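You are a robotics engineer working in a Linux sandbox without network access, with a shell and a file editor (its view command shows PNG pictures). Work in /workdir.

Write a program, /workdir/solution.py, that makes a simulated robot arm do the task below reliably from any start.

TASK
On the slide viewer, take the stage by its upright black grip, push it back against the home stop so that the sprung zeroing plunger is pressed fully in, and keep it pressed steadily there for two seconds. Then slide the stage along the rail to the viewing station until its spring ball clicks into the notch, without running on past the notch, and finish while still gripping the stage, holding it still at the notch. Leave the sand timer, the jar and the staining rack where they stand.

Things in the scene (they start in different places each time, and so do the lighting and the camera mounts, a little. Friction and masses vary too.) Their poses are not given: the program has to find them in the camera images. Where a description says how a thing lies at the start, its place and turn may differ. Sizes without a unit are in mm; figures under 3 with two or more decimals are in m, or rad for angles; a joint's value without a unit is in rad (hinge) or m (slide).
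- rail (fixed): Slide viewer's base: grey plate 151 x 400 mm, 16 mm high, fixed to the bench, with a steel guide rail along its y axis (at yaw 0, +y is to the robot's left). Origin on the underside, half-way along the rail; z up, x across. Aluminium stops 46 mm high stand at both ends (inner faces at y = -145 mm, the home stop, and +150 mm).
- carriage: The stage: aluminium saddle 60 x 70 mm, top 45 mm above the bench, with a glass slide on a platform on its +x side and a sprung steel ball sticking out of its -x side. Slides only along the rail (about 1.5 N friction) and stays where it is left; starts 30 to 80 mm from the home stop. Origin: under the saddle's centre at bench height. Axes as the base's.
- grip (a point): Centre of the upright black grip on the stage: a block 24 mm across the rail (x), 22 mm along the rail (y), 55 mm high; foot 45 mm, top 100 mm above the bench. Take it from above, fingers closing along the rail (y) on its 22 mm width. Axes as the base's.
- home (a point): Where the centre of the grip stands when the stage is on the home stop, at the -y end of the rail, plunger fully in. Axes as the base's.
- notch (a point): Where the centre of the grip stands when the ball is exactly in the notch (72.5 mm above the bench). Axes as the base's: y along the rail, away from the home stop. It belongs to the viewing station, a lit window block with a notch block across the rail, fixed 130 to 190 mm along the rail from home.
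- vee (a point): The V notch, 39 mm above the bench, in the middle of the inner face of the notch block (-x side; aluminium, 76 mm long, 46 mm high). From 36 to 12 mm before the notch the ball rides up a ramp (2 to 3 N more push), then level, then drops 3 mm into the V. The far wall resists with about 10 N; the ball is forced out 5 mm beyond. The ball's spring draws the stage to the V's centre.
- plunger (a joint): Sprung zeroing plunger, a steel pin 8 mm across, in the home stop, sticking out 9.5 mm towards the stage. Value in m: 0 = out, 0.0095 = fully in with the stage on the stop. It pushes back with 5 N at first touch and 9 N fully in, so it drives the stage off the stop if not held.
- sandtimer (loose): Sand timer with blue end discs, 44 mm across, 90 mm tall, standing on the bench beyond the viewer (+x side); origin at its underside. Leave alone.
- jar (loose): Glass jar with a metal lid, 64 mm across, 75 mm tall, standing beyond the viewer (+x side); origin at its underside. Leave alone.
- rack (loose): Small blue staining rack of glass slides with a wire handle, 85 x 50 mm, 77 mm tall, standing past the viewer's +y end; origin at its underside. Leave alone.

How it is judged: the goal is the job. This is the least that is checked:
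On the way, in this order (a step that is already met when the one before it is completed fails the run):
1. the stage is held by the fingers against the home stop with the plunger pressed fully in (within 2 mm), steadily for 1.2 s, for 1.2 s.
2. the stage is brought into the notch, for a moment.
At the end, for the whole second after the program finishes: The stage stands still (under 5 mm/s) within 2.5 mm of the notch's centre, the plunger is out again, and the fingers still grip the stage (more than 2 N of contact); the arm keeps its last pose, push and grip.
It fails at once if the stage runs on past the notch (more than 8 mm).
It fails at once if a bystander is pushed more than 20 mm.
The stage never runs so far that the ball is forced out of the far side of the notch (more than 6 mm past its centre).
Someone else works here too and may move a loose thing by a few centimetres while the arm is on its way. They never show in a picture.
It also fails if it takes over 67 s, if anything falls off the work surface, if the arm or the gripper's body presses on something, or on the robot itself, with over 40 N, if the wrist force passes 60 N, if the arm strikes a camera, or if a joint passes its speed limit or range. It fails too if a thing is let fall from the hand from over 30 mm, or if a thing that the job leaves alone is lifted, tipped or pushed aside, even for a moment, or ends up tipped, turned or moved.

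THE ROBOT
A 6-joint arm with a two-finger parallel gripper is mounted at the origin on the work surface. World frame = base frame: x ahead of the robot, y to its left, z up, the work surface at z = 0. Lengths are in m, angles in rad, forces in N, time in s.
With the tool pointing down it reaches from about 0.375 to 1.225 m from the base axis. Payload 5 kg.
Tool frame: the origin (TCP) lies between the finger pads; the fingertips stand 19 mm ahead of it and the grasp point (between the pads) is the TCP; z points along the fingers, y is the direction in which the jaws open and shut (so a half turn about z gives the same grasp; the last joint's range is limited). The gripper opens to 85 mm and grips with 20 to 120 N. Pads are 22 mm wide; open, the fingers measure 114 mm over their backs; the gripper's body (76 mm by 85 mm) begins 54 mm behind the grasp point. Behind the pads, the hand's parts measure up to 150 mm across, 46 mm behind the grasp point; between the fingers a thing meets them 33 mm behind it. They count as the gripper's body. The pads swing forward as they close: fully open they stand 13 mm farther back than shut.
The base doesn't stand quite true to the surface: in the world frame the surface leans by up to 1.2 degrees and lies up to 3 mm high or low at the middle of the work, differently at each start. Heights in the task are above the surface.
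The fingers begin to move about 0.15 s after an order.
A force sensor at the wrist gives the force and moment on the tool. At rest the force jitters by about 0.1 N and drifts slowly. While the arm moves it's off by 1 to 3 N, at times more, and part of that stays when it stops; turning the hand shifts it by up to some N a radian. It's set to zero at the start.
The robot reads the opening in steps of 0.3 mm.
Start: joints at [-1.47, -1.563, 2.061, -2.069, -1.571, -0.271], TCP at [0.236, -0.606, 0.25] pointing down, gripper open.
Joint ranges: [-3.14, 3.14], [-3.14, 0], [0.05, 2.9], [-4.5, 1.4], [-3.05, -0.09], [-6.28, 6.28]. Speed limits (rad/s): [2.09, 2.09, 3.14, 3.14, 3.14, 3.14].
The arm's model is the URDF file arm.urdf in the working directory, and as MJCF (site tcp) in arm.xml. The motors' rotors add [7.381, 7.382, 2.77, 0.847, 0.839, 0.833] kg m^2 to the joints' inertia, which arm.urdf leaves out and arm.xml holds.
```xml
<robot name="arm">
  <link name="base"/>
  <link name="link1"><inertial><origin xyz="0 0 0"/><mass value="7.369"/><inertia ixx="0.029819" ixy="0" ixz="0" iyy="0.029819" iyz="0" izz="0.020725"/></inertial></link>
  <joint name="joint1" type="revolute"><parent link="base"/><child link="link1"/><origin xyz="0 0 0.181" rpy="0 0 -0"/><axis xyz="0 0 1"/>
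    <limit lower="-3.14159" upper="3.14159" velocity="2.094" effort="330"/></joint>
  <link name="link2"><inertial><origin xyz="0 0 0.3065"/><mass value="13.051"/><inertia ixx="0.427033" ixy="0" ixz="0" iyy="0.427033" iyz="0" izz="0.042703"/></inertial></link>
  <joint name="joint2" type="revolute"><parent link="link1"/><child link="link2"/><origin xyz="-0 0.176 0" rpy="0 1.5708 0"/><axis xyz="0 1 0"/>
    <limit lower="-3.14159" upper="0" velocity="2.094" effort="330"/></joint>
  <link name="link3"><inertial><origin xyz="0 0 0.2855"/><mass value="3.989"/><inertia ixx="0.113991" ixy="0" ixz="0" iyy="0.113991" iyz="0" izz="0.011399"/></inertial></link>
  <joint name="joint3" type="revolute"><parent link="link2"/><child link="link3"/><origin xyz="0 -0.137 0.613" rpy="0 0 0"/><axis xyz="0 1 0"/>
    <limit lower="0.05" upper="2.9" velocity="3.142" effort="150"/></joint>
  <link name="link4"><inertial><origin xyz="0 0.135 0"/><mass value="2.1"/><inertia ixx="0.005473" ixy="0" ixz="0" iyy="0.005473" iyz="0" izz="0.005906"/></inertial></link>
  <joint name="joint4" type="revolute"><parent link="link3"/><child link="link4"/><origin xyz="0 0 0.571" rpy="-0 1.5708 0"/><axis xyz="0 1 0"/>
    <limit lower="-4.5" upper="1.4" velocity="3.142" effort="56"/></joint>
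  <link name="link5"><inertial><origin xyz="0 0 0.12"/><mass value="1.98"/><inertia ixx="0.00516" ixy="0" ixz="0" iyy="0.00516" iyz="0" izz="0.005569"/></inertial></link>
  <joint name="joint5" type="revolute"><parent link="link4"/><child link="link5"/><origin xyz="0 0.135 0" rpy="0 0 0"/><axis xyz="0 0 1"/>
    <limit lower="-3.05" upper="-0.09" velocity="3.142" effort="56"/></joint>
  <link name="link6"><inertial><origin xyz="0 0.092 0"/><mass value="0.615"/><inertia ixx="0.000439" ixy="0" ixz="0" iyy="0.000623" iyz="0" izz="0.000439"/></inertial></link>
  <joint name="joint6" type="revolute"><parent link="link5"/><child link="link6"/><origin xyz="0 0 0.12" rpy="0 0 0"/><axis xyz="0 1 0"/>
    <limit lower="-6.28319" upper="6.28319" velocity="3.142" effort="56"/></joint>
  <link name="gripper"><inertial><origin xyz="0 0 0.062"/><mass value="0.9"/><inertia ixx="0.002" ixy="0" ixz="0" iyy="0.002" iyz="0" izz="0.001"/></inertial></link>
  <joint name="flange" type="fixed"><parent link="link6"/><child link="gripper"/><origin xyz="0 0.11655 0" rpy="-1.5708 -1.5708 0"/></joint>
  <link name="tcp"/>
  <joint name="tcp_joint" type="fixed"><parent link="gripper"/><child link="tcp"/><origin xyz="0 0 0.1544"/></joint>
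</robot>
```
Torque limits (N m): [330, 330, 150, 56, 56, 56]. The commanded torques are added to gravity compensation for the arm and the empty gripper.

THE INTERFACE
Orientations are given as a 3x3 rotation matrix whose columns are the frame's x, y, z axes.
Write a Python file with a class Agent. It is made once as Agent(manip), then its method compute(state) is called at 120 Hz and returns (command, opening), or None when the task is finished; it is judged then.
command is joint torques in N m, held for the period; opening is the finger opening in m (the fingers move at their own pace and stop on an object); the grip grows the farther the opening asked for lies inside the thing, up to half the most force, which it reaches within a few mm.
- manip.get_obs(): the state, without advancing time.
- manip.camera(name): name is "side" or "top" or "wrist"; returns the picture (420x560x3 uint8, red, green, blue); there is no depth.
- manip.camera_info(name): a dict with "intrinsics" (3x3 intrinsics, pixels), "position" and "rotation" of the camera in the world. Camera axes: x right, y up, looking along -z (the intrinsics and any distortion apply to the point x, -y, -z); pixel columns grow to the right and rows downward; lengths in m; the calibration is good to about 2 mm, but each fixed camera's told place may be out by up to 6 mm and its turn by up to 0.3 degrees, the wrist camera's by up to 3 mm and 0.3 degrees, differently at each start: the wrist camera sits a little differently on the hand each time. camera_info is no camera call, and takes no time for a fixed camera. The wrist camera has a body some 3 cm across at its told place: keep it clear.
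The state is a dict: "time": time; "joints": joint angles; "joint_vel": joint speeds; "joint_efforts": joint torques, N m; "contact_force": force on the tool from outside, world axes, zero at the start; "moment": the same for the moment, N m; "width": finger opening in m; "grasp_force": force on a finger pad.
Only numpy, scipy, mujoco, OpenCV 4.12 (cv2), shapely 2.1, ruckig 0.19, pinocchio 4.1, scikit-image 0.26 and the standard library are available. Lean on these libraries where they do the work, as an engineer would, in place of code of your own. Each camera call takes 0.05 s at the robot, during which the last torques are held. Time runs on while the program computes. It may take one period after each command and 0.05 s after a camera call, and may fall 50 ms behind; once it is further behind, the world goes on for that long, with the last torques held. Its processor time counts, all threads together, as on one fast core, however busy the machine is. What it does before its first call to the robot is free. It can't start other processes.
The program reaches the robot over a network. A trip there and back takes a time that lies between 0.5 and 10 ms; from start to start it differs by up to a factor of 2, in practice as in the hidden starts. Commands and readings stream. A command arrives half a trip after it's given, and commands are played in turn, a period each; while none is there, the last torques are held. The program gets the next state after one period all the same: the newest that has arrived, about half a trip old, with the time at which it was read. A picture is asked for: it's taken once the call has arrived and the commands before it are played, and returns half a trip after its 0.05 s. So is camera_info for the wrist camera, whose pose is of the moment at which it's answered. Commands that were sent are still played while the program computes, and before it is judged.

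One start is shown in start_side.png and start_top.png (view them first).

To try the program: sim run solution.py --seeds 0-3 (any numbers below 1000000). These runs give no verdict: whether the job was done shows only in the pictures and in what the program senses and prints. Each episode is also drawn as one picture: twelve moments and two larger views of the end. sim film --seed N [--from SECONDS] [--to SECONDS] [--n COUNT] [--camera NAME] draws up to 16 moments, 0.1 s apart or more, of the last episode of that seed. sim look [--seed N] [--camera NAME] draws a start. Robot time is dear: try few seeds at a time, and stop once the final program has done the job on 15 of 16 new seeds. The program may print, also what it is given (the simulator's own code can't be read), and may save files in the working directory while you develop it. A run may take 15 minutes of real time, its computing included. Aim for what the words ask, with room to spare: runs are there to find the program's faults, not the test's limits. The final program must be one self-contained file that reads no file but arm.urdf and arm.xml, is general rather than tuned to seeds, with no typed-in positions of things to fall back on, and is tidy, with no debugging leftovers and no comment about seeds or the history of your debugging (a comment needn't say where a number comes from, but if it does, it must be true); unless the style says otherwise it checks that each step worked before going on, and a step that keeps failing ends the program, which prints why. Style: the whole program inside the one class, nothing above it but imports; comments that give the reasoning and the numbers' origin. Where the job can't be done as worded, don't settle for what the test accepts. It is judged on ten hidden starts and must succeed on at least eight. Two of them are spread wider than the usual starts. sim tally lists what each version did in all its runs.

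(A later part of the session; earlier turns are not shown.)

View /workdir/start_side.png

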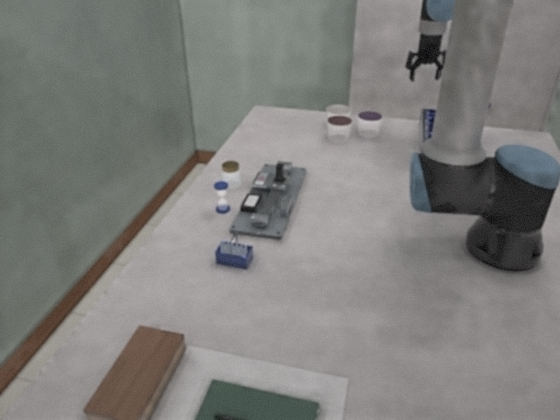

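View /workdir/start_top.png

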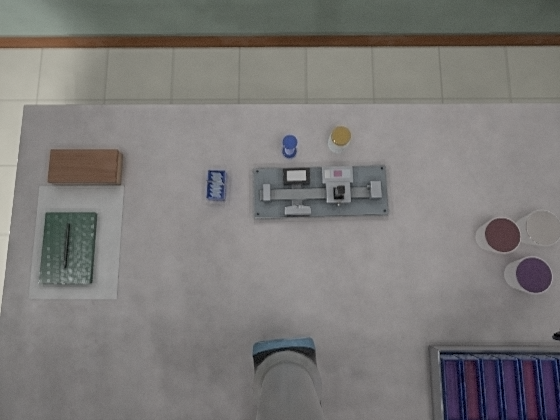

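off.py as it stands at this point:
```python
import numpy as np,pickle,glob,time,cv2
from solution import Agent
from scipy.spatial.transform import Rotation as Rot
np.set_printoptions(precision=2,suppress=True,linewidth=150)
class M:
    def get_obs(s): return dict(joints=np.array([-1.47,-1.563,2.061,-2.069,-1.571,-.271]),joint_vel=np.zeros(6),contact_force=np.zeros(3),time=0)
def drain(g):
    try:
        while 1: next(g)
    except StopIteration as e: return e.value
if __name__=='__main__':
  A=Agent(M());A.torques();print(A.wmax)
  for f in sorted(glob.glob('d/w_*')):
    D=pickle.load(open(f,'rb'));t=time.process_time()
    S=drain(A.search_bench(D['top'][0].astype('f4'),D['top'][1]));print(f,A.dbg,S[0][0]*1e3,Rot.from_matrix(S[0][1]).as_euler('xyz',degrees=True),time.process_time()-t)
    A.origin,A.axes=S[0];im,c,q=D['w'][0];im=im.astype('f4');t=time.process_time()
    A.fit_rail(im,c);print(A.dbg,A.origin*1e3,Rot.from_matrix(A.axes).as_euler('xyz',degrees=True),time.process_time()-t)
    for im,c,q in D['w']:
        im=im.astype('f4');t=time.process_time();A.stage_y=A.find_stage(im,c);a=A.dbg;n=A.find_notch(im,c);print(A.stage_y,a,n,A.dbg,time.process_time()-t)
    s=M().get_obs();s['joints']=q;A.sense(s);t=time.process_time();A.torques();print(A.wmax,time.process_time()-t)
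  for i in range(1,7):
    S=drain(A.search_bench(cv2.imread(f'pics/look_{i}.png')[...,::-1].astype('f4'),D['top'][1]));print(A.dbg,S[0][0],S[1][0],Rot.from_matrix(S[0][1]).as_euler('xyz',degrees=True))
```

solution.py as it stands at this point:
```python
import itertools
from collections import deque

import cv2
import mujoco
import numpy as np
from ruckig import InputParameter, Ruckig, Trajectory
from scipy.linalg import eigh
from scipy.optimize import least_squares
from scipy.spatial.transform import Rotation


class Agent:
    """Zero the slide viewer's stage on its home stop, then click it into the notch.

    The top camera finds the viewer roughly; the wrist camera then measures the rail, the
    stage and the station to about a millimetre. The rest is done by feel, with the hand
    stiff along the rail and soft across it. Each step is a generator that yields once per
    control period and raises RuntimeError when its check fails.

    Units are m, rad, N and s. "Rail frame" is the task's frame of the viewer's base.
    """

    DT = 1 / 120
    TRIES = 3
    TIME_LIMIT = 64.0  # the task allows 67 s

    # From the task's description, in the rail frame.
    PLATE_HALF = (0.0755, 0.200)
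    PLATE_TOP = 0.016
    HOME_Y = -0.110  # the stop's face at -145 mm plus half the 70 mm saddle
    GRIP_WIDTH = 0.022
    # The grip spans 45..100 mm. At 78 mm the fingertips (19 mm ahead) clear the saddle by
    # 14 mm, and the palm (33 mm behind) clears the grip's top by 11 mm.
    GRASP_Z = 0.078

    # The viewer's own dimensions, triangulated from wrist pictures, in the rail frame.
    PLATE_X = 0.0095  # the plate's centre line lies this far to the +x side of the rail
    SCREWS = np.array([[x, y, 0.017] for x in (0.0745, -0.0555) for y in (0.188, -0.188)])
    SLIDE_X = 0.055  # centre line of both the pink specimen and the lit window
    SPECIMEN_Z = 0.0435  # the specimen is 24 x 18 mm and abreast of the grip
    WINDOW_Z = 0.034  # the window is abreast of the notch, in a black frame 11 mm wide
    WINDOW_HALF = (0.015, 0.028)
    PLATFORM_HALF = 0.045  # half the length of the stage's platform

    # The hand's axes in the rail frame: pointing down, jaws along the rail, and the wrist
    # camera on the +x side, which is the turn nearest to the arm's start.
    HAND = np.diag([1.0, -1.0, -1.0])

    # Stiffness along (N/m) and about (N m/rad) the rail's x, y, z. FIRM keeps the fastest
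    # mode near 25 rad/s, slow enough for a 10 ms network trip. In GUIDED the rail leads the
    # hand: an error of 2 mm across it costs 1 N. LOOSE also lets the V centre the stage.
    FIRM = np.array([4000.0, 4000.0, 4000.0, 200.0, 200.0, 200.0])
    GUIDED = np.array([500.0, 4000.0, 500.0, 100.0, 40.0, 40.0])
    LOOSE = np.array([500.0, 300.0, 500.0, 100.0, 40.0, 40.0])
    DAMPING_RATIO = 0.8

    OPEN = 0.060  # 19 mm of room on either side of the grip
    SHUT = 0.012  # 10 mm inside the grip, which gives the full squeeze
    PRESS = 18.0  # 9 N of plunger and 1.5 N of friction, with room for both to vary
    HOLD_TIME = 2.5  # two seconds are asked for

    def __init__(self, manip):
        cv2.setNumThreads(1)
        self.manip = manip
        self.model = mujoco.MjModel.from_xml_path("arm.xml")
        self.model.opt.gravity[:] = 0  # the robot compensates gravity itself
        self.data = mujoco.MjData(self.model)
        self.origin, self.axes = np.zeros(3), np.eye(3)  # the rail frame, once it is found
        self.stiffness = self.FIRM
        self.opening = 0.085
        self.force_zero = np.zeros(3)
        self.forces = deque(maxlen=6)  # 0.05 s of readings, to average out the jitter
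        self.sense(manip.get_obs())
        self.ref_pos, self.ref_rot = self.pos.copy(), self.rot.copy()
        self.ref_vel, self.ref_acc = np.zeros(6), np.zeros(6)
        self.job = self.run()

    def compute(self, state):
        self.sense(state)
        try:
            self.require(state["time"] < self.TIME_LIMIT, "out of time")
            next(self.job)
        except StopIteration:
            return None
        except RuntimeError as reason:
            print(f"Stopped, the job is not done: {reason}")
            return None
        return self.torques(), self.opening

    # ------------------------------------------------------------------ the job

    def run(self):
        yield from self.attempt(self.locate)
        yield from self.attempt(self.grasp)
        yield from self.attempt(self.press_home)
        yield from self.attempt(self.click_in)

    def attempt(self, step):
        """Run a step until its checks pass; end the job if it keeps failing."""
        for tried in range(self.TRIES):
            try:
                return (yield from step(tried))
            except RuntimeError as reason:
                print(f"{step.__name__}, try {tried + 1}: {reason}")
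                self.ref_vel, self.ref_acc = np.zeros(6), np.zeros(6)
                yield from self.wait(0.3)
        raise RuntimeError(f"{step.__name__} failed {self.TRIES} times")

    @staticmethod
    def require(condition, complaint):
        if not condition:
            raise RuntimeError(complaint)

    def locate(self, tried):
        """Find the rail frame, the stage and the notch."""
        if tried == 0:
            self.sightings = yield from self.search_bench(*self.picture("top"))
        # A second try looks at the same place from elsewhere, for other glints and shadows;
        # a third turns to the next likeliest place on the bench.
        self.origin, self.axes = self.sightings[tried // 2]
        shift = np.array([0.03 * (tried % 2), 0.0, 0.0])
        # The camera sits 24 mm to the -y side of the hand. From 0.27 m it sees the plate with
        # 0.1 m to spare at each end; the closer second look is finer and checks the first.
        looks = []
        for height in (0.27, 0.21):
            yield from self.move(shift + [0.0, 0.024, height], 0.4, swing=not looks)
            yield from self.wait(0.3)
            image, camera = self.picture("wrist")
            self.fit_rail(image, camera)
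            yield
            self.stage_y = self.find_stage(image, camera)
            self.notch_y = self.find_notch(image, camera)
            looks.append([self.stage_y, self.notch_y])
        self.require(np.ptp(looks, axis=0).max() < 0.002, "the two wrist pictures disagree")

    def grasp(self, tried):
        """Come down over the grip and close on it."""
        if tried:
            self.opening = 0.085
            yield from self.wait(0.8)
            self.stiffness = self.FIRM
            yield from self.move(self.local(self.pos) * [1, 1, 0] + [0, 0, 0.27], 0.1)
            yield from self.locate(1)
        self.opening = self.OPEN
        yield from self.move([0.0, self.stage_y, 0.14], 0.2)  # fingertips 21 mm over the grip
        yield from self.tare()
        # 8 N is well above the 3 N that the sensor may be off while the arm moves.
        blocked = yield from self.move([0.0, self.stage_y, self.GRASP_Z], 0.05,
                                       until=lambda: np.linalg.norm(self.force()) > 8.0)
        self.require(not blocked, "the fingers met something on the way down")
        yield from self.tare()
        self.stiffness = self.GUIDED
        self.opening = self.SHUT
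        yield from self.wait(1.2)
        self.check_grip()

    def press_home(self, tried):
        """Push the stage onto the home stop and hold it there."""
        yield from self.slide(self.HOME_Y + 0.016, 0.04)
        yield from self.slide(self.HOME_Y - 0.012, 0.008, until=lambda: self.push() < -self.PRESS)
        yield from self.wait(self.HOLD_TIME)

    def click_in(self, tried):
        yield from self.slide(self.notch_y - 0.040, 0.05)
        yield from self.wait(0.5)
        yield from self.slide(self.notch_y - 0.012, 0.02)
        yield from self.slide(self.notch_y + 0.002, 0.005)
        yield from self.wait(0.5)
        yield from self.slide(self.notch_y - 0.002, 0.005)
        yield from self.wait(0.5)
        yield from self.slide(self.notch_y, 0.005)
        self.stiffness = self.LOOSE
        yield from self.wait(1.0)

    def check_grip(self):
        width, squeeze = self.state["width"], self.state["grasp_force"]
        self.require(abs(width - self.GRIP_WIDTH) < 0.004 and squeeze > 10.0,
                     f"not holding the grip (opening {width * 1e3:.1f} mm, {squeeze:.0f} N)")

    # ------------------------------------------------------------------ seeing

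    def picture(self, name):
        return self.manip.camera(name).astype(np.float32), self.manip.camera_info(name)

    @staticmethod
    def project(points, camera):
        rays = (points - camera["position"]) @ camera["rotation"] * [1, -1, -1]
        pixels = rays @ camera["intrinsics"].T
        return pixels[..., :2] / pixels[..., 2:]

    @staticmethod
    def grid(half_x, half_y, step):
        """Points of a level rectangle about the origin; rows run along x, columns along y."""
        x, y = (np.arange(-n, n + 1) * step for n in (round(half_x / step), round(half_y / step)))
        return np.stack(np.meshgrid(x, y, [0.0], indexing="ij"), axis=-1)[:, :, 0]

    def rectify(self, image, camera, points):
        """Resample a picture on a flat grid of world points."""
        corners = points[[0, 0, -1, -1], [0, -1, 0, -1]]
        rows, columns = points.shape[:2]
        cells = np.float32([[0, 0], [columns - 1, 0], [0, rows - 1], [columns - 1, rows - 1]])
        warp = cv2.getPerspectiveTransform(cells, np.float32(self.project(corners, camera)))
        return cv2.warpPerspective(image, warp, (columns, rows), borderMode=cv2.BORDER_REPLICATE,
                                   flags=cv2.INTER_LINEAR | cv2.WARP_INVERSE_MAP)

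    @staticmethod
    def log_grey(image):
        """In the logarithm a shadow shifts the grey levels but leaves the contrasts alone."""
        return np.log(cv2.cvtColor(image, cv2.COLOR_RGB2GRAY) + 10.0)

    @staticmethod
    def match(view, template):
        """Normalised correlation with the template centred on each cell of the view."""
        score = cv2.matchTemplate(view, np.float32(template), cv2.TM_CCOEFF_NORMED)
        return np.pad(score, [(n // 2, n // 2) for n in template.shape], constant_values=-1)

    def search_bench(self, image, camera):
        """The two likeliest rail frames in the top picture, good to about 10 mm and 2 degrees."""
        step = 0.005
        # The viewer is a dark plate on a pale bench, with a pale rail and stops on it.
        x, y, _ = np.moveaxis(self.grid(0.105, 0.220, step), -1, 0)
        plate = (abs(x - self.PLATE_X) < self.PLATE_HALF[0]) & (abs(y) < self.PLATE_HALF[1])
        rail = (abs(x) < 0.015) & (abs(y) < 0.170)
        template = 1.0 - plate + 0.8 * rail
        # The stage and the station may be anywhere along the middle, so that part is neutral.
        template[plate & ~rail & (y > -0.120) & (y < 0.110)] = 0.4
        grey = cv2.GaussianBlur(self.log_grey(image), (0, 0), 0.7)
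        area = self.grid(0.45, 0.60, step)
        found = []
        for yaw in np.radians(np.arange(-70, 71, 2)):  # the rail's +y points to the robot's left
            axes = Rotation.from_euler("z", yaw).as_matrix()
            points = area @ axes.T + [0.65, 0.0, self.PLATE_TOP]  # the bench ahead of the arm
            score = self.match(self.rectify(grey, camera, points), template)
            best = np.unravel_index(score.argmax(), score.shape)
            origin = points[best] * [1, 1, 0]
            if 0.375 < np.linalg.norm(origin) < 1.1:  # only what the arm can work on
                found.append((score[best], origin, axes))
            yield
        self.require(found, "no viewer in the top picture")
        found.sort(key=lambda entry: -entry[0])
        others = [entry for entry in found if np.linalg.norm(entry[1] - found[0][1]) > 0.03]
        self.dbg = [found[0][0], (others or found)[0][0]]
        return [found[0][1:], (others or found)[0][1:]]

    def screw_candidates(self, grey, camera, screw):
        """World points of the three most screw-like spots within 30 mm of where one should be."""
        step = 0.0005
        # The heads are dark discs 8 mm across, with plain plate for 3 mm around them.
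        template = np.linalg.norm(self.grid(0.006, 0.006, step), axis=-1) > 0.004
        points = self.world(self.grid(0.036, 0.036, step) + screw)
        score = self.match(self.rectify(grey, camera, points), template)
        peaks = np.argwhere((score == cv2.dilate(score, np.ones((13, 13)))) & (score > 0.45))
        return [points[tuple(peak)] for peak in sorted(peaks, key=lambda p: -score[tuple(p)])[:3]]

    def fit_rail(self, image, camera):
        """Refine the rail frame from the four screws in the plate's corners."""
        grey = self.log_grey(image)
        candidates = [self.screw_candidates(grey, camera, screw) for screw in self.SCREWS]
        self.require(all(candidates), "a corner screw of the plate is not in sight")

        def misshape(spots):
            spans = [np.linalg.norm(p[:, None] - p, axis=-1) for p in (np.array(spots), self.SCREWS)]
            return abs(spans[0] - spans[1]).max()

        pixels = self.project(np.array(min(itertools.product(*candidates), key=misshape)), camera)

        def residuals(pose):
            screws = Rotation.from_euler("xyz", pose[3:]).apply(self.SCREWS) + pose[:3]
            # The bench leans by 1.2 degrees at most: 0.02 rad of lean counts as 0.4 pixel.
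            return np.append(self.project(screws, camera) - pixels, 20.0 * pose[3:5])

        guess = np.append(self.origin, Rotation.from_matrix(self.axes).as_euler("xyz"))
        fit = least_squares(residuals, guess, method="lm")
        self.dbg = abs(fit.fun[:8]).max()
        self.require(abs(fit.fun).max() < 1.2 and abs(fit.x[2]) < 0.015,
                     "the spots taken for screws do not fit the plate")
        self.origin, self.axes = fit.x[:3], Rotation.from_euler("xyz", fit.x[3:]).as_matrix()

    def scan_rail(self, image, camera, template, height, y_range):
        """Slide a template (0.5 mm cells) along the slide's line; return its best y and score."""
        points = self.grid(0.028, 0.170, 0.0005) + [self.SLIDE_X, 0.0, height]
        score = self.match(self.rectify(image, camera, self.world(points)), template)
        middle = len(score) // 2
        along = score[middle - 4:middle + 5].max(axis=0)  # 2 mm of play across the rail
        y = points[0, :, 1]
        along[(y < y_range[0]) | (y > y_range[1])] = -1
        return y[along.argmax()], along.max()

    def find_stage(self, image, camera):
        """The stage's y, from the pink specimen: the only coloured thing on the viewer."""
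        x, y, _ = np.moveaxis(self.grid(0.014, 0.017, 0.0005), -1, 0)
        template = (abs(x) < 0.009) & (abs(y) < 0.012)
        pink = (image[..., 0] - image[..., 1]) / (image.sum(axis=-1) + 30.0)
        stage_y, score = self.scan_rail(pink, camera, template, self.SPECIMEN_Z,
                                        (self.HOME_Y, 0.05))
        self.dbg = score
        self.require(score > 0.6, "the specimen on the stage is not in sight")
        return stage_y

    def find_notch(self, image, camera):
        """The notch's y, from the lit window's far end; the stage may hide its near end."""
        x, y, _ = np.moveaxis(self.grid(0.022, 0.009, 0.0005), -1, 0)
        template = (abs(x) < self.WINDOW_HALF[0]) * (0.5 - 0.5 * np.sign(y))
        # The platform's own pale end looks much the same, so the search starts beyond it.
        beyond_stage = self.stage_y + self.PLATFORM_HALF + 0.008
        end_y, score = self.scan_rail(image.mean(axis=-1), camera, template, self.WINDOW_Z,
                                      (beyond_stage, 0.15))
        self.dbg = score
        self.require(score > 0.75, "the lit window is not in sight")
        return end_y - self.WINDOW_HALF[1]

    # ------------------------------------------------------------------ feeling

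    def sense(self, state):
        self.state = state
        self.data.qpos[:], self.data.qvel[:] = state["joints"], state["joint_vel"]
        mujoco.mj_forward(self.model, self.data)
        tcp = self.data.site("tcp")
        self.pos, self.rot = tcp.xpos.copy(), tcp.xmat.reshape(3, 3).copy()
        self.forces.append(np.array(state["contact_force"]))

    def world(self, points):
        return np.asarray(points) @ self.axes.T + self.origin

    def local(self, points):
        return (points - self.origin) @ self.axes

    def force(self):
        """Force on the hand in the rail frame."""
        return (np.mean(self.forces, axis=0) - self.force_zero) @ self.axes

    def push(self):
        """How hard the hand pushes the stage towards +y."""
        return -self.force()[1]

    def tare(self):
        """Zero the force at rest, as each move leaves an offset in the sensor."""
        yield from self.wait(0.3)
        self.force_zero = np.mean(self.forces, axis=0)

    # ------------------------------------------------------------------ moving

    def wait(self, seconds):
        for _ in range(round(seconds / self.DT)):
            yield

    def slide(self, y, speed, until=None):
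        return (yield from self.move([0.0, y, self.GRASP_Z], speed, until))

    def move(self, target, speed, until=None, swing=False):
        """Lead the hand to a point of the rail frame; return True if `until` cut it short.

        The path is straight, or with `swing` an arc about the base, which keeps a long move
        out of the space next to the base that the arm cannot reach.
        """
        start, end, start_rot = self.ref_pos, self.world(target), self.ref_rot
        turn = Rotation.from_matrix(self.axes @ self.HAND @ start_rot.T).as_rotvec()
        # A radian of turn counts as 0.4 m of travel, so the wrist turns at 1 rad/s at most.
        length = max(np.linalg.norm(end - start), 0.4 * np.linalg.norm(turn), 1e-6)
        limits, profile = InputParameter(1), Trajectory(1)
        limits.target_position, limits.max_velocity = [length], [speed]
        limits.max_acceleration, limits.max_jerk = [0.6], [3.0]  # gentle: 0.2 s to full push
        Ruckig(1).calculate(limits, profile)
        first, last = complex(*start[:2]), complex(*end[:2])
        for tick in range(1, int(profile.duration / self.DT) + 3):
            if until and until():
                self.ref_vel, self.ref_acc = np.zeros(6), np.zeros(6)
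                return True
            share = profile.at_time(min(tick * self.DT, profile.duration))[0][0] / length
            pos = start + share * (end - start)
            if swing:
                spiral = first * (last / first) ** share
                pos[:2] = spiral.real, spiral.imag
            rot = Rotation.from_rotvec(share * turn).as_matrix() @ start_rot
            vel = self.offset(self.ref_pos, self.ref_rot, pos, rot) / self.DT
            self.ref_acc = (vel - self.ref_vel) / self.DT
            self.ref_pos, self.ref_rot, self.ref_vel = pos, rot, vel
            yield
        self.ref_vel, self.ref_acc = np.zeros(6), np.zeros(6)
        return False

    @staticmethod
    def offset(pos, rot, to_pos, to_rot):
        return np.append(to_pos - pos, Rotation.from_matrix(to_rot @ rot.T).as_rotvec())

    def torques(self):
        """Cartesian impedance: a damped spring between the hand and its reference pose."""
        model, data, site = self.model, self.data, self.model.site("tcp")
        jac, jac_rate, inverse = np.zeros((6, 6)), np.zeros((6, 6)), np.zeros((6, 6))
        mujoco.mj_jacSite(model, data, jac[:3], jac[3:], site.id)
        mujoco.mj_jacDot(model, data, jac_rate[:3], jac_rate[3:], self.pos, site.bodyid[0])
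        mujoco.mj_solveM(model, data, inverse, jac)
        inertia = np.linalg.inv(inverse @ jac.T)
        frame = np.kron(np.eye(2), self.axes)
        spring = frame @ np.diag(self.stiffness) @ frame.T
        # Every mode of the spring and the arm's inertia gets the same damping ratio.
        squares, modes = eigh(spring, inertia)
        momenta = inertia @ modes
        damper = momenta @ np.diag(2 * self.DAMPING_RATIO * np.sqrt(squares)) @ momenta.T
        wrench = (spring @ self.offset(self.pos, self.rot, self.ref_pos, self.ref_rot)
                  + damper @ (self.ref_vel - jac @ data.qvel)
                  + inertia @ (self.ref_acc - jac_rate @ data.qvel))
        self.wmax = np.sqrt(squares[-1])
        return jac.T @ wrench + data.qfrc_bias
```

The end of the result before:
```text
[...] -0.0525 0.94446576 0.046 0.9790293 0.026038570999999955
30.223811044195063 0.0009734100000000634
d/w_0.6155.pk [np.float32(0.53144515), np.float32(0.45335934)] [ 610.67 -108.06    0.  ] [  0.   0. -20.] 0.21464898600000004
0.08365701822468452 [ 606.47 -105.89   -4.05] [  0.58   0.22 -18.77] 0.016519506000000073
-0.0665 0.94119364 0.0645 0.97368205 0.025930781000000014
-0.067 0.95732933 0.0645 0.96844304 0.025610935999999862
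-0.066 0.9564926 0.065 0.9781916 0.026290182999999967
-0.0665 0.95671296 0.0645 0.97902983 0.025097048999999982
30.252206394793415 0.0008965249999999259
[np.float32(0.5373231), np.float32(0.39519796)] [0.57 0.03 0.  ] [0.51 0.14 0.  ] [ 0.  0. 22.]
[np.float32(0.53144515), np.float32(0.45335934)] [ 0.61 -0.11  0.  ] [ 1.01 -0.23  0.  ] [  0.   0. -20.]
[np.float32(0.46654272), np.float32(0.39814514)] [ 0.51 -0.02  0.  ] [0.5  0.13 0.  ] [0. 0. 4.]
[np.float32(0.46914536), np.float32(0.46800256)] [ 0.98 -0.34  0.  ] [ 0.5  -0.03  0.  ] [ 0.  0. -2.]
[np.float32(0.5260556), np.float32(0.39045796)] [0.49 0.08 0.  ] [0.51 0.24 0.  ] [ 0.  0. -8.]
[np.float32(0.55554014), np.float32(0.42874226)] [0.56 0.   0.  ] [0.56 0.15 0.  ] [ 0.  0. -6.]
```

```bash
cd /workdir; python - <<'E'
s=open('solution.py').read()
a=s.index('    def search_bench'); b=s.index('    def screw_candidates')
s=s[:a]+'''    @staticmethod
    def pinkness(image):
        """Positive where red and blue both exceed green; about 0.08 on the specimen."""
        red, green, blue = cv2.split(image)
        return (np.minimum(red, blue) - green) / (red + green + blue + 30.0)

    @staticmethod
    def detail(view, cells):
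        """What is left of a view without its features wider than so many cells."""
        return view - cv2.GaussianBlur(view, (0, 0), cells)

    def search_bench(self, image, camera):
        """The two likeliest rail frames in the top picture, good to about 10 mm and 2 degrees."""
        step = 0.005
        # The viewer is a dark plate on a pale bench, with a pale rail and stops on it. Only
        # edges are compared, or the bench's own edge against the floor would match as well.
        x, y, _ = np.moveaxis(self.grid(0.105, 0.220, step), -1, 0)
        plate = (abs(x - self.PLATE_X) < self.PLATE_HALF[0]) & (abs(y) < self.PLATE_HALF[1])
        rail = (abs(x) < 0.016) & (abs(y) < 0.170)
        template = self.detail(cv2.GaussianBlur(1.0 - plate + 0.8 * rail, (0, 0), 0.7), 3)
        # The stage and the station may be anywhere along the middle, so that part is left out.
        template[(x > -0.060) & (x < 0.080) & (y > -0.130) & (y < 0.110)] = 0
        # A small pink patch must show on the strip where the stage's specimen can be.
        strip = np.uint8((abs(x - self.SLIDE_X) < 0.012) & (y > self.HOME_Y) & (y < 0.02))
        grey = cv2.GaussianBlur(self.log_grey(image), (0, 0), 0.7)
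        pink = self.detail(cv2.GaussianBlur(self.pinkness(image), (0, 0), 1.5), 5)
        area = self.grid(0.45, 0.60, step)
        found = []
        for yaw in np.radians(np.arange(-70, 71, 2)):  # the rail's +y points to the robot's left
            axes = Rotation.from_euler("z", yaw).as_matrix()
            points = area @ axes.T + [0.65, 0.0, self.PLATE_TOP]  # the bench ahead of the arm
            score = self.match(self.detail(self.rectify(grey, camera, points), 3), template)
            # Filtered like this the specimen reads over 0.02, which earns the full score.
            patch = cv2.dilate(self.rectify(pink, camera, points), strip)
            score *= np.clip(patch / 0.02, 0.3, 1.0)
            best = np.unravel_index(score.argmax(), score.shape)
            found.append((score[best], points[best] * [1, 1, 0], axes))
            self.pk = max(getattr(self,'pk',(0,0)),(score[best],patch[best]))
            yield
        found = [entry for entry in found if 0.375 < np.linalg.norm(entry[1]) < 1.1]  # in reach
        self.require(found, "no viewer in the top picture")
        found.sort(key=lambda entry: -entry[0])
        others = [entry for entry in found if np.linalg.norm(entry[1] - found[0][1]) > 0.03]
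        self.dbg = [found[0][0], (others or found)[0][0]]
        return [found[0][1:], (others or found)[0][1:]]

'''+s[b:]
s=s.replace('''        pink = (image[..., 0] - image[..., 1]) / (image.sum(axis=-1) + 30.0)
        stage_y, score = self.scan_rail(pink, camera, template, self.SPECIMEN_Z,
''','''        stage_y, score = self.scan_rail(self.pinkness(image), camera, template, self.SPECIMEN_Z,
''')
s=s.replace("[4000.0, 4000.0, 4000.0, 200.0, 200.0, 200.0]","[3000.0, 3000.0, 3000.0, 120.0, 120.0, 120.0]").replace("[500.0, 4000.0, 500.0, 100.0","[500.0, 3500.0, 500.0, 80.0").replace("[500.0, 300.0, 500.0, 100.0","[500.0, 300.0, 500.0, 80.0")
open('solution.py','w').write(s)
E
for s in $(seq 10 33); do sim look --seed $s --camera top; done | tail -1
cat > off2.py <<'E'
from off import *
A=Agent(M());A.torques();print(A.wmax);c=pickle.load(open('d/w_0.5652.pk','rb'))['top'][1];out=[]
for i in list(range(1,7))+list(range(8,32)):
    im=cv2.imread(f'pics/look_{i}.png');A.pk=(0,0)
    S=drain(A.search_bench(im[...,::-1].astype('f4'),c));print(i,np.array(A.dbg),round(A.pk[1],3),S[0][0],Rot.from_matrix(S[0][1]).as_euler('xyz',degrees=True)[2].round())
    A.origin,A.axes=S[0]
    for u in A.project(A.world(A.SCREWS),c): cv2.circle(im,tuple(int(round(v)) for v in u),4,(0,0,255),1)
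    out.append(im[100:340,130:450])
cv2.imwrite('m.png',np.vstack([np.hstack(out[k:k+6]) for k in range(0,30,6)]))
E
python off2.py; python off.py | head -7
```

View /workdir/m.png

```text
picture: /workdir/pics/look_31.png
25.297189581255672
1 [0.27 0.19] 0.028 [0.56 0.04 0.  ] 20.0
2 [0.29 0.16] 0.028 [ 0.6  -0.09  0.  ] -20.0
3 [0.24 0.12] 0.029 [0.5 0.  0. ] 2.0
4 [0.27 0.13] 0.025 [ 0.49 -0.01  0.  ] -26.0
5 [0.26 0.14] 0.032 [0.48 0.12 0.  ] -10.0
6 [0.25 0.1 ] 0.026 [0.55 0.02 0.  ] -8.0
8 [0.22 0.18] 0.028 [ 0.72 -0.06  0.  ] -20.0
9 [0.36 0.16] 0.029 [ 0.52 -0.06  0.  ] -22.0
10 [0.17 0.13] 0.015 [ 0.73 -0.22  0.  ] 68.0
11 [0.26 0.15] 0.028 [0.61 0.13 0.  ] -12.0
12 [0.17 0.15] 0.029 [0.58 0.   0.  ] 14.0
13 [0.28 0.13] 0.021 [0.7 0.1 0. ] -22.0
14 [0.2  0.12] 0.028 [ 0.53 -0.13  0.  ] -6.0
15 [0.23 0.1 ] 0.031 [ 0.58 -0.01  0.  ] -8.0
16 [0.3 0.2] 0.028 [0.54 0.04 0.  ] -22.0
17 [0.23 0.13] 0.027 [0.54 0.17 0.  ] -20.0
18 [0.33 0.09] 0.03 [ 0.55 -0.05  0.  ] 0.0
19 [0.3  0.12] 0.026 [ 0.45 -0.03  0.  ] -18.0
20 [0.18 0.16] 0.034 [ 0.56 -0.08  0.  ] 6.0
21 [0.27 0.16] 0.027 [0.68 0.12 0.  ] -20.0
22 [0.3  0.13] 0.024 [ 0.5  -0.16  0.  ] -2.0
23 [0.17 0.13] 0.026 [ 0.56 -0.13  0.  ] -6.0
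24 [0.3 0.1] 0.026 [0.67 0.03 0.  ] 6.0
25 [0.3  0.15] 0.025 [0.56 0.   0.  ] -10.0
26 [0.23 0.14] 0.029 [ 0.59 -0.04  0.  ] -22.0
27 [0.27 0.13] 0.028 [0.47 0.03 0.  ] -10.0
28 [0.17 0.16] 0.02 [ 0.62 -0.06  0.  ] 16.0
29 [0.21 0.1 ] 0.027 [ 0.61 -0.06  0.  ] 4.0
30 [0.24 0.17] 0.027 [0.54 0.09 0.  ] -8.0
31 [0.15 0.14] 0.026 [0.52 0.07 0.  ] -12.0
25.297189581255672
d/w_0.4887.pk [np.float32(0.26160884), np.float32(0.11435477)] [483.66  13.43   0.  ] [0. 0. 4.] 0.39870646200000004
0.07077151877095389 [483.84  18.86  -4.35] [ 0.43 -1.03  3.76] 0.01626948099999992
-0.043000000000000003 0.93519336 0.047 0.979489 0.021432687999999978
-0.044 0.94773823 0.0465 0.9607006 0.01912092799999998
-0.043000000000000003 0.9483155 0.047 0.9774662 0.021003121000000124
-0.043000000000000003 0.94931746 0.0465 0.9785995 0.02132418700000005
/workdir/solution.py:252: RuntimeWarning: overflow encountered in divide
  score *= np.clip(patch / 0.02, 0.3, 1.0)
/workdir/solution.py:252: RuntimeWarning: overflow encountered in divide
  score *= np.clip(patch / 0.02, 0.3, 1.0)
```

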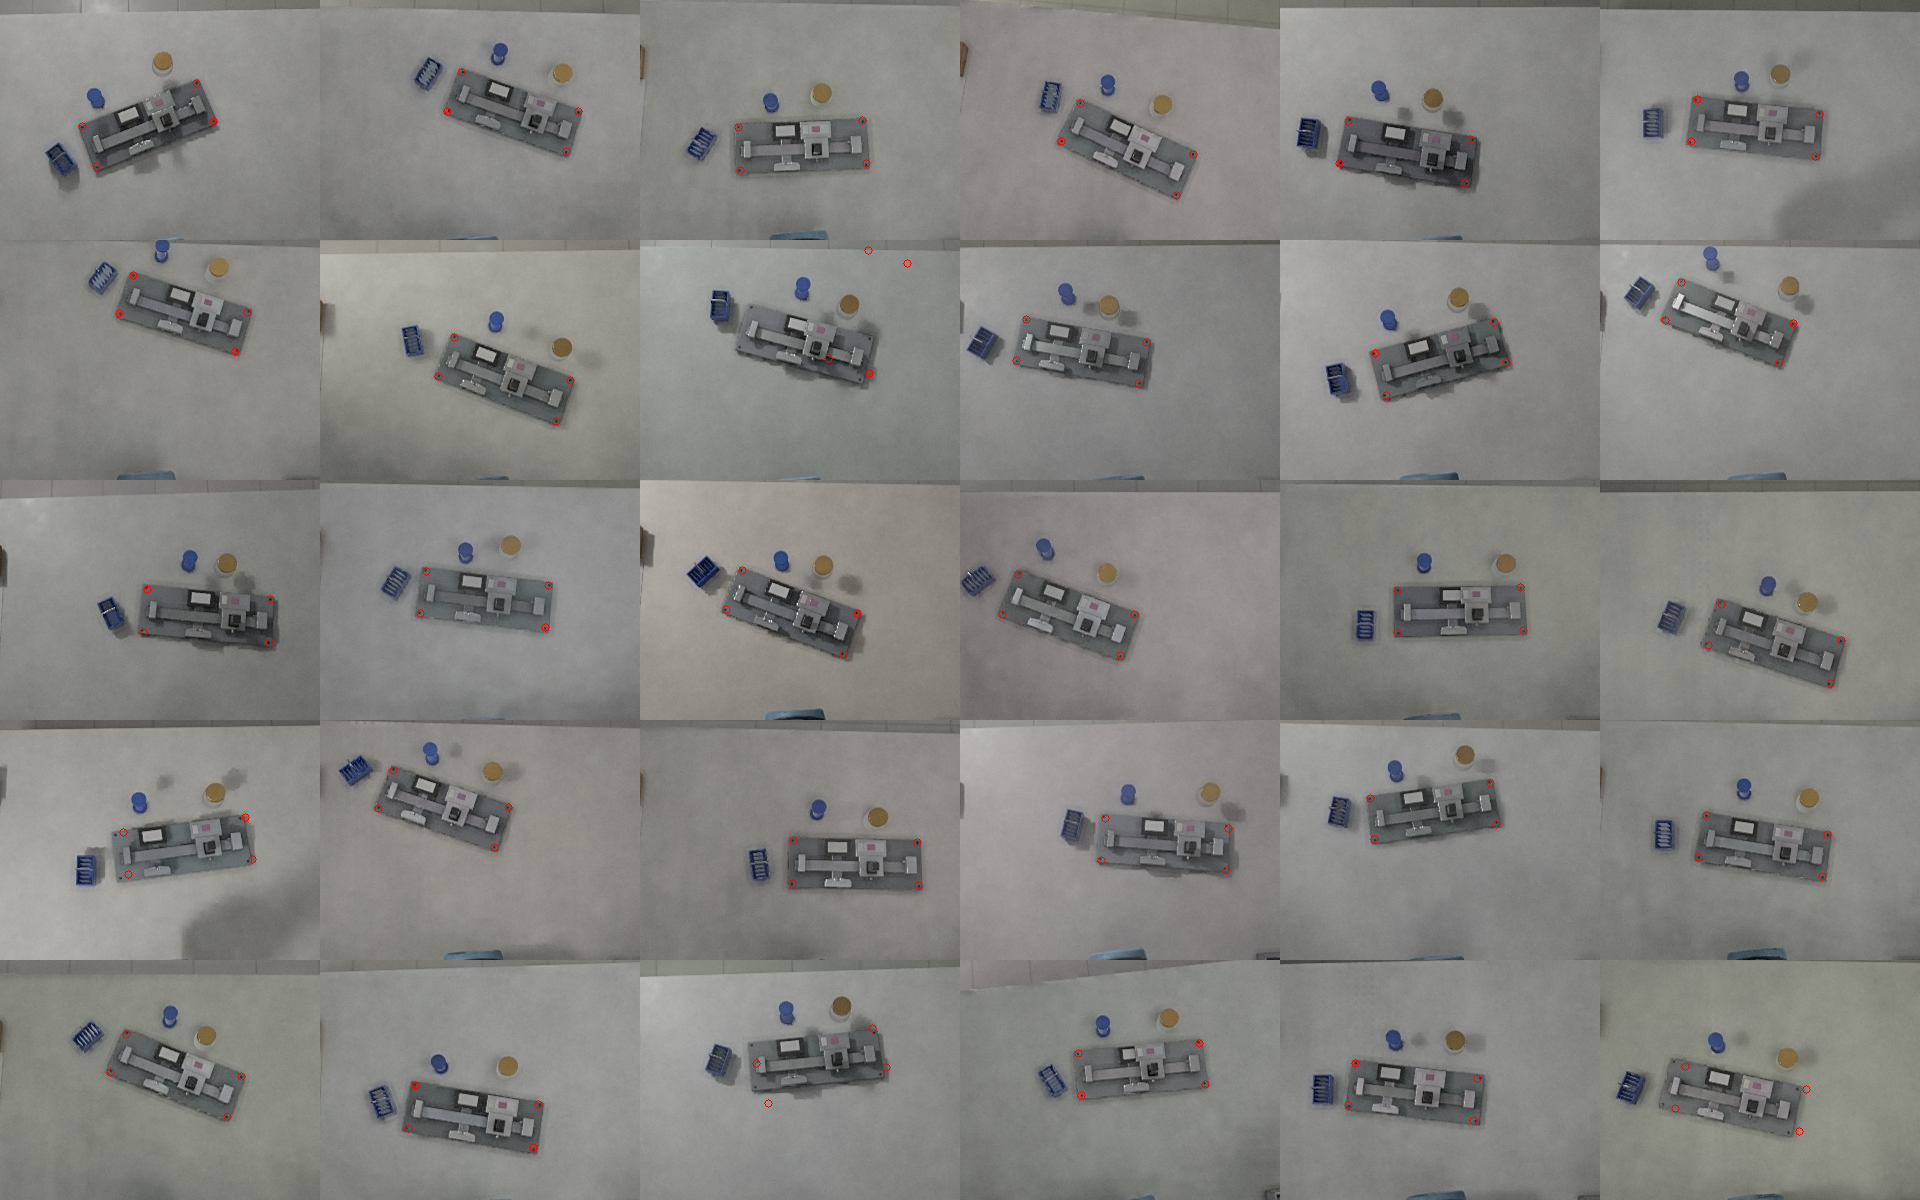

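```bash
cd /workdir; python - <<'E'
s=open('solution.py').read()
a=s.index('    @staticmethod\n    def detail'); b=s.index('    def screw_candidates')
s=s[:a]+'''    def search_bench(self, image, camera):
        """The two likeliest rail frames in the top picture, good to about 10 mm and 2 degrees.

        The plate's outline alone can be mistaken for the edge of the bench, so the specimen
        and the window must show as well, each somewhere on the strip where it can be.
        """
        step = 0.005
        # The viewer: a dark plate on a pale bench, with a pale rail and stops on it.
        x, y, _ = np.moveaxis(self.grid(0.105, 0.225, step), -1, 0)
        plate = (abs(x - self.PLATE_X) < self.PLATE_HALF[0]) & (abs(y) < self.PLATE_HALF[1])
        rail = (abs(x) < 0.016) & (abs(y) < 0.170)
        viewer = 1.0 - plate + 0.7 * rail
        viewer[plate & ~rail & (y > -0.120) & (y < 0.110)] = 0.3  # stage or station, or neither
        on_line = abs(x - self.SLIDE_X) < 0.012
        specimen_strip = np.uint8(on_line & (y > self.HOME_Y) & (y < 0.010))
        window_strip = np.uint8(on_line & (y > -0.010) & (y < 0.110))
        x, y, _ = np.moveaxis(self.grid(0.020, 0.035, step), -1, 0)
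        specimen = (abs(x) < 0.011) & (abs(y) < 0.012)
        window = (abs(x) < self.WINDOW_HALF[0] + 0.001) & (abs(y) < self.WINDOW_HALF[1])

        grey, pink = (cv2.GaussianBlur(channel, (0, 0), 0.7)
                      for channel in (self.log_grey(image), self.pinkness(image)))
        area = self.grid(0.45, 0.60, step)
        found = []
        for yaw in np.radians(np.arange(-60, 61, 2)):  # the rail's +y points to the robot's left
            axes = Rotation.from_euler("z", yaw).as_matrix()
            points = area @ axes.T + [0.65, 0.0, self.PLATE_TOP]  # the bench ahead of the arm
            grey_view, pink_view = (self.rectify(c, camera, points) for c in (grey, pink))
            cues = [self.match(grey_view, viewer),
                    cv2.dilate(self.match(grey_view, window), window_strip),
                    cv2.dilate(self.match(pink_view, specimen), specimen_strip)]
            score = np.clip(cues, 0, 1).prod(axis=0)
            best = np.unravel_index(score.argmax(), score.shape)
            found.append((score[best], points[best] * [1, 1, 0], axes))
            self.pk = max(getattr(self,'pk',(0,0)),(score[best],np.array([c[best] for c in cues])),key=lambda e:e[0])
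            yield
        found = [entry for entry in found if 0.375 < np.linalg.norm(entry[1]) < 1.1]  # in reach
        self.require(found, "no viewer in the top picture")
        found.sort(key=lambda entry: -entry[0])
        others = [entry for entry in found if np.linalg.norm(entry[1] - found[0][1]) > 0.03]
        self.dbg = [found[0][0], (others or found)[0][0]]
        return [found[0][1:], (others or found)[0][1:]]

'''+s[b:]
s=s.replace('''both exceed green; about 0.08 on the specimen."""''','''both exceed green, whatever the brightness."""''')
open('solution.py','w').write(s)
E
sed -i 's/round(A.pk\[1\],3)/A.pk[1]/' off2.py; python off2.py; python off.py | grep d/w
```

View /workdir/m.png

```text
25.297189581255672
1 [0.43 0.11] [0.54 0.9  0.88] [0.56 0.04 0.  ] 22.0
2 [0.45 0.14] [0.56 0.93 0.86] [ 0.6  -0.09  0.  ] -20.0
3 [0.4 0.1] [0.5  0.9  0.88] [0.5 0.  0. ] 2.0
4 [0.37 0.11] [0.49 0.87 0.87] [ 0.49 -0.01  0.  ] -26.0
5 [0.44 0.08] [0.54 0.93 0.87] [0.48 0.1  0.  ] -10.0
6 [0.46 0.09] [0.58 0.93 0.85] [0.56 0.02 0.  ] -6.0
8 [0.37 0.1 ] [0.5  0.87 0.86] [ 0.72 -0.07  0.  ] -18.0
9 [0.47 0.09] [0.61 0.91 0.84] [ 0.52 -0.06  0.  ] -22.0
10 [0.2  0.12] [0.33 0.7  0.88] [ 0.62 -0.03  0.  ] -18.0
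11 [0.41 0.13] [0.52 0.93 0.85] [0.6  0.11 0.  ] -10.0
12 [0.36 0.09] [0.48 0.9  0.83] [ 0.58 -0.    0.  ] 14.0
13 [0.42 0.14] [0.53 0.9  0.86] [0.7 0.1 0. ] -22.0
14 [0.35 0.12] [0.44 0.91 0.86] [ 0.52 -0.14  0.  ] -6.0
15 [0.43 0.13] [0.52 0.92 0.88] [ 0.58 -0.01  0.  ] -8.0
16 [0.43 0.13] [0.55 0.9  0.85] [0.54 0.03 0.  ] -22.0
17 [0.38 0.16] [0.48 0.92 0.87] [0.54 0.16 0.  ] -20.0
18 [0.37 0.1 ] [0.59 0.72 0.87] [ 0.55 -0.05  0.  ] 0.0
19 [0.45 0.12] [0.6  0.91 0.82] [ 0.45 -0.03  0.  ] -20.0
20 [0.42 0.19] [0.53 0.93 0.85] [ 0.56 -0.07  0.  ] 8.0
21 [0.41 0.11] [0.53 0.92 0.84] [0.68 0.12 0.  ] -20.0
22 [0.45 0.09] [0.57 0.91 0.86] [ 0.5  -0.16  0.  ] -2.0
23 [0.32 0.14] [0.42 0.91 0.84] [ 0.56 -0.13  0.  ] -8.0
24 [0.46 0.14] [0.57 0.93 0.86] [0.67 0.03 0.  ] 6.0
25 [0.47 0.12] [0.58 0.94 0.88] [ 0.56 -0.    0.  ] -12.0
26 [0.38 0.21] [0.48 0.91 0.86] [ 0.6  -0.04  0.  ] -22.0
27 [0.42 0.11] [0.55 0.93 0.82] [0.47 0.03 0.  ] -10.0
28 [0.36 0.12] [0.45 0.93 0.87] [ 0.64 -0.06  0.  ] 4.0
29 [0.25 0.07] [0.45 0.66 0.86] [ 0.61 -0.05  0.  ] 6.0
30 [0.38 0.07] [0.48 0.91 0.87] [0.54 0.08 0.  ] -6.0
31 [0.31 0.11] [0.43 0.9  0.8 ] [0.53 0.09 0.  ] -14.0
d/w_0.4887.pk [np.float32(0.39520794), np.float32(0.09954267)] [483.66  13.43   0.  ] [0. 0. 4.] 0.3382146909999999
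d/w_0.5652.pk [np.float32(0.42788234), np.float32(0.11254744)] [563.51  40.55   0.  ] [ 0.  0. 22.] 0.31369381100000004
d/w_0.6155.pk [np.float32(0.42797363), np.float32(0.12696756)] [ 612.38 -103.37    0.  ] [  0.   0. -20.] 0.32107757400000003
```

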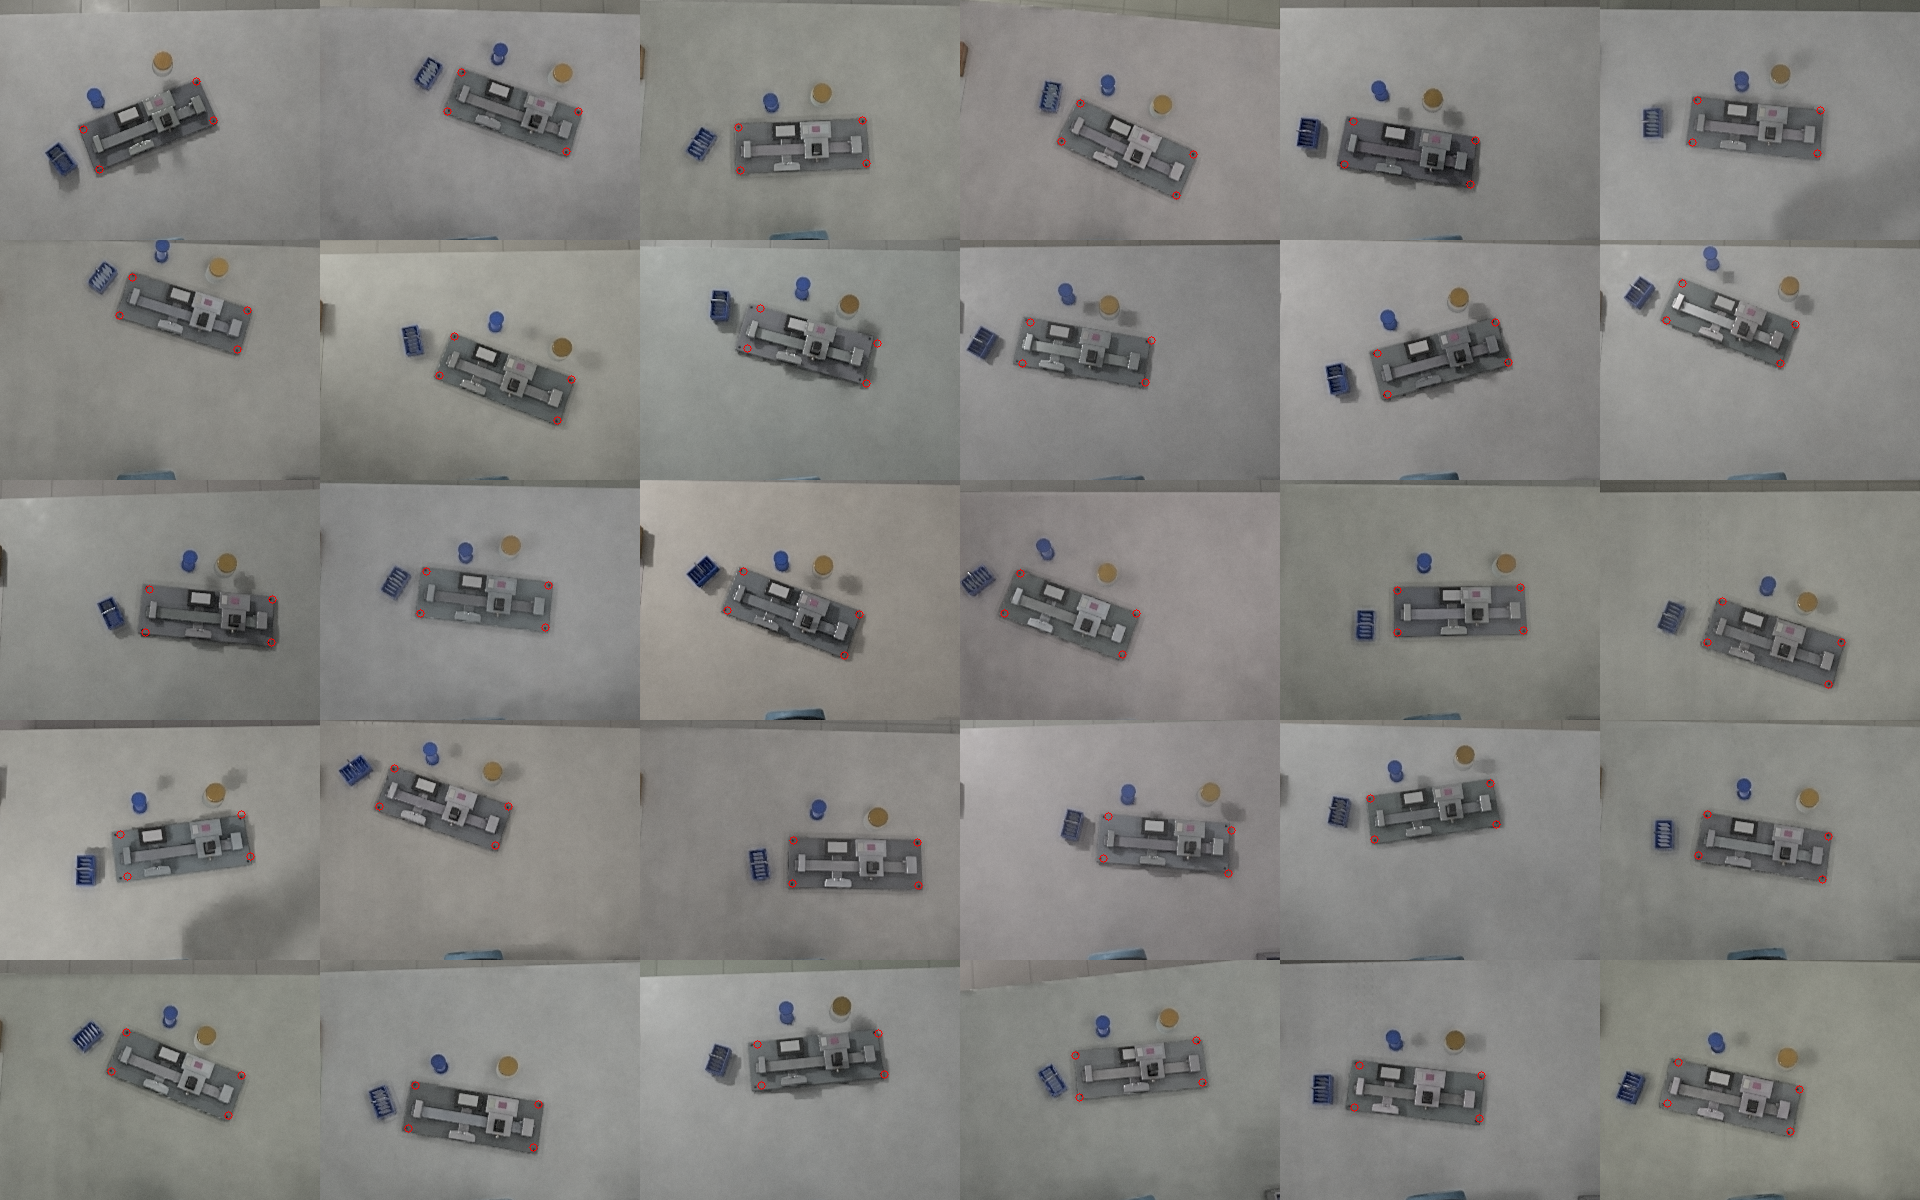

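```bash
cd /workdir; python - <<'E'
s=open('solution.py').read()
s=s.replace('''        x, y, _ = np.moveaxis(self.grid(0.020, 0.035, step), -1, 0)
''','''        x, y, _ = np.moveaxis(self.grid(0.020, 0.025, step), -1, 0)
''').replace('''        window = (abs(x) < self.WINDOW_HALF[0] + 0.001) & (abs(y) < self.WINDOW_HALF[1])
''','''        window = (abs(x) < 0.016) & (y < 0.017)  # without its near end, which the stage may hide
''').replace("(y > -0.010) & (y < 0.110))\n        x,","(y > 0.0) & (y < 0.125))\n        x,")
s=s.replace("the three most screw-like spots within 30 mm","the five most screw-like spots within 44 mm").replace("self.grid(0.036, 0.036, step)","self.grid(0.050, 0.050, step)").replace("[:3]]\n\n    def fit_rail","[:5]]\n\n    def fit_rail")
open('solution.py','w').write(s)
E
python off2.py | cut -c1-40 | paste - - -; python off.py | head -8
cat > devtail.py <<'E'

import pickle as _p
_B=Agent
class Agent(_B):
    def __init__(s,m):
        s.L=[];s.P=[];super().__init__(m)
    def picture(s,n):
        r=super().picture(n);s.P.append((r[0].astype('u1'),r[1]));return r
    def fit_rail(s,*a):
        o=s.origin;super().fit_rail(*a);print('rail',(s.origin*1e3).round(1),Rotation.from_matrix(s.axes).as_euler('xyz',degrees=True).round(2),'moved',((s.origin-o)*1e3).round(1))
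    def find_notch(s,*a):
        r=super().find_notch(*a);print('  stage %.1f notch %.1f'%(s.stage_y*1e3,r*1e3));return r
    def compute(s,st):
        r=super().compute(st)
        s.L.append(np.r_[st['time'],s.local(s.ref_pos)*1e3,s.local(s.pos)*1e3,s.force(),st['width']*1e3,st['grasp_force'],np.degrees(s.offset(s.pos,s.rot,s.ref_pos,s.ref_rot)[3:]@s.axes),np.array(st['moment'])@s.axes])
        if r is None:
            print('end',s.L[-1][[0,4,5,6,7,8,9,10,11]].round(2))
            _p.dump(dict(L=np.array(s.L),P=s.P,o=s.origin,R=s.axes,n=getattr(s,'notch_y',0),s=getattr(s,'stage_y',0)),open('d/r_%d_%d.pk'%(s.origin[0]*1e3,s.origin[1]*1e3),'wb'))
        return r
E
cat solution.py devtail.py > dev.py; sim run dev.py --seeds 12; sim run dev.py --seeds 31
```

```text
25.297189581255672	1 [0.42 0.12] [0.54 0.89 0.87] [0.56 0.0	2 [0.45 0.18] [0.56 0.92 0.87] [ 0.6  -0
3 [0.42 0.11] [0.5  0.95 0.87] [0.5 0.  	4 [0.38 0.15] [0.49 0.88 0.86] [ 0.49 -0	5 [0.43 0.09] [0.54 0.92 0.86] [0.48 0.1
6 [0.48 0.11] [0.58 0.95 0.87] [0.56 0.0	8 [0.38 0.14] [0.5  0.87 0.87] [ 0.72 -0	9 [0.48 0.14] [0.61 0.94 0.84] [ 0.52 -0
10 [0.26 0.12] [0.33 0.92 0.88] [ 0.62 -	11 [0.4  0.14] [0.52 0.92 0.85] [0.6  0.	12 [0.38 0.12] [0.48 0.96 0.83] [ 0.58 -
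13 [0.42 0.15] [0.53 0.91 0.88] [0.69 0.	14 [0.37 0.12] [0.45 0.95 0.87] [ 0.52 -	15 [0.42 0.14] [0.52 0.92 0.88] [ 0.58 -
16 [0.42 0.15] [0.52 0.93 0.88] [0.54 0.	17 [0.38 0.19] [0.48 0.92 0.86] [0.54 0.	18 [0.47 0.09] [0.59 0.92 0.86] [ 0.55 -
19 [0.47 0.11] [0.6  0.94 0.83] [ 0.45 -	20 [0.43 0.21] [0.53 0.95 0.85] [ 0.56 -	21 [0.42 0.12] [0.53 0.94 0.85] [0.68 0.
22 [0.47 0.11] [0.57 0.95 0.86] [ 0.5  -	23 [0.31 0.16] [0.42 0.91 0.83] [ 0.56 -	24 [0.45 0.14] [0.57 0.92 0.86] [0.67 0.
25 [0.47 0.14] [0.58 0.93 0.87] [ 0.56 -	26 [0.38 0.25] [0.48 0.92 0.85] [ 0.6  -	27 [0.44 0.14] [0.55 0.95 0.85] [0.47 0.
28 [0.36 0.12] [0.45 0.94 0.86] [ 0.64 -	29 [0.34 0.11] [0.46 0.89 0.84] [ 0.61 -	30 [0.39 0.09] [0.49 0.93 0.86] [0.54 0.
31 [0.33 0.15] [0.41 0.95 0.85] [0.53 0.		
25.297189581255672
d/w_0.4887.pk [np.float32(0.40788484), np.float32(0.107463315)] [483.66  13.43   0.  ] [0. 0. 4.] 0.36776992900000005
0.07077151877095389 [483.84  18.86  -4.35] [ 0.43 -1.03  3.76] 0.017295158999999893
-0.043000000000000003 0.93519336 0.047 0.979489 0.014520864999999938
-0.044 0.94773823 0.0465 0.9607006 0.01441580000000009
-0.043000000000000003 0.9483155 0.047 0.9774662 0.015105597000000026
-0.043000000000000003 0.94931746 0.0465 0.9785995 0.015714440999999857
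25.45758921814366 0.0006727000000001926
seed 12: ran (28.17 s)
  peaks (forces smoothed over 0.04 s; joint_speed as a share of its limit): {'wrist_N': 17.73, 'joint_speed': 0.31}
  printed:
    rail [633.6 -16.9   3.2] [ -0.19  -0.61 -14.76] moved [11.5 12.2  3.2]
      stage -35.0 notch 35.0
    rail [633.8 -16.7   3.1] [ -0.35  -0.61 -14.77] moved [ 0.2  0.2 -0.1]
      stage -35.5 notch 34.0
    end [ 2.688e+01 -2.000e-02  3.313e+01  7.820e+01 -7.000e-02 -3.500e-01
      1.600e-01  2.137e+01  6.075e+01]
seed 12 drawn, picture: /workdir/pics/film_6_12.png
1 run
seed 31: ran (27.51 s)
  peaks (forces smoothed over 0.04 s; joint_speed as a share of its limit): {'wrist_N': 17.93, 'joint_speed': 0.31}
  printed:
    rail [ 6.182e+02 -7.930e+01 -2.000e-01] [ 0.18 -1.23 -1.38] moved [-4.2 -5.2 -0.2]
      stage -31.0 notch 23.0
    rail [ 6.181e+02 -7.890e+01  1.000e-01] [ 0.02 -0.98 -1.4 ] moved [-0.1  0.4  0.3]
      stage -31.5 notch 22.5
    end [ 2.621e+01  3.000e-02  2.491e+01  7.861e+01 -3.200e-01  4.400e-01
      1.000e-01  2.137e+01  6.105e+01]
seed 31 drawn, picture: /workdir/pics/film_7_31.png
1 run
```

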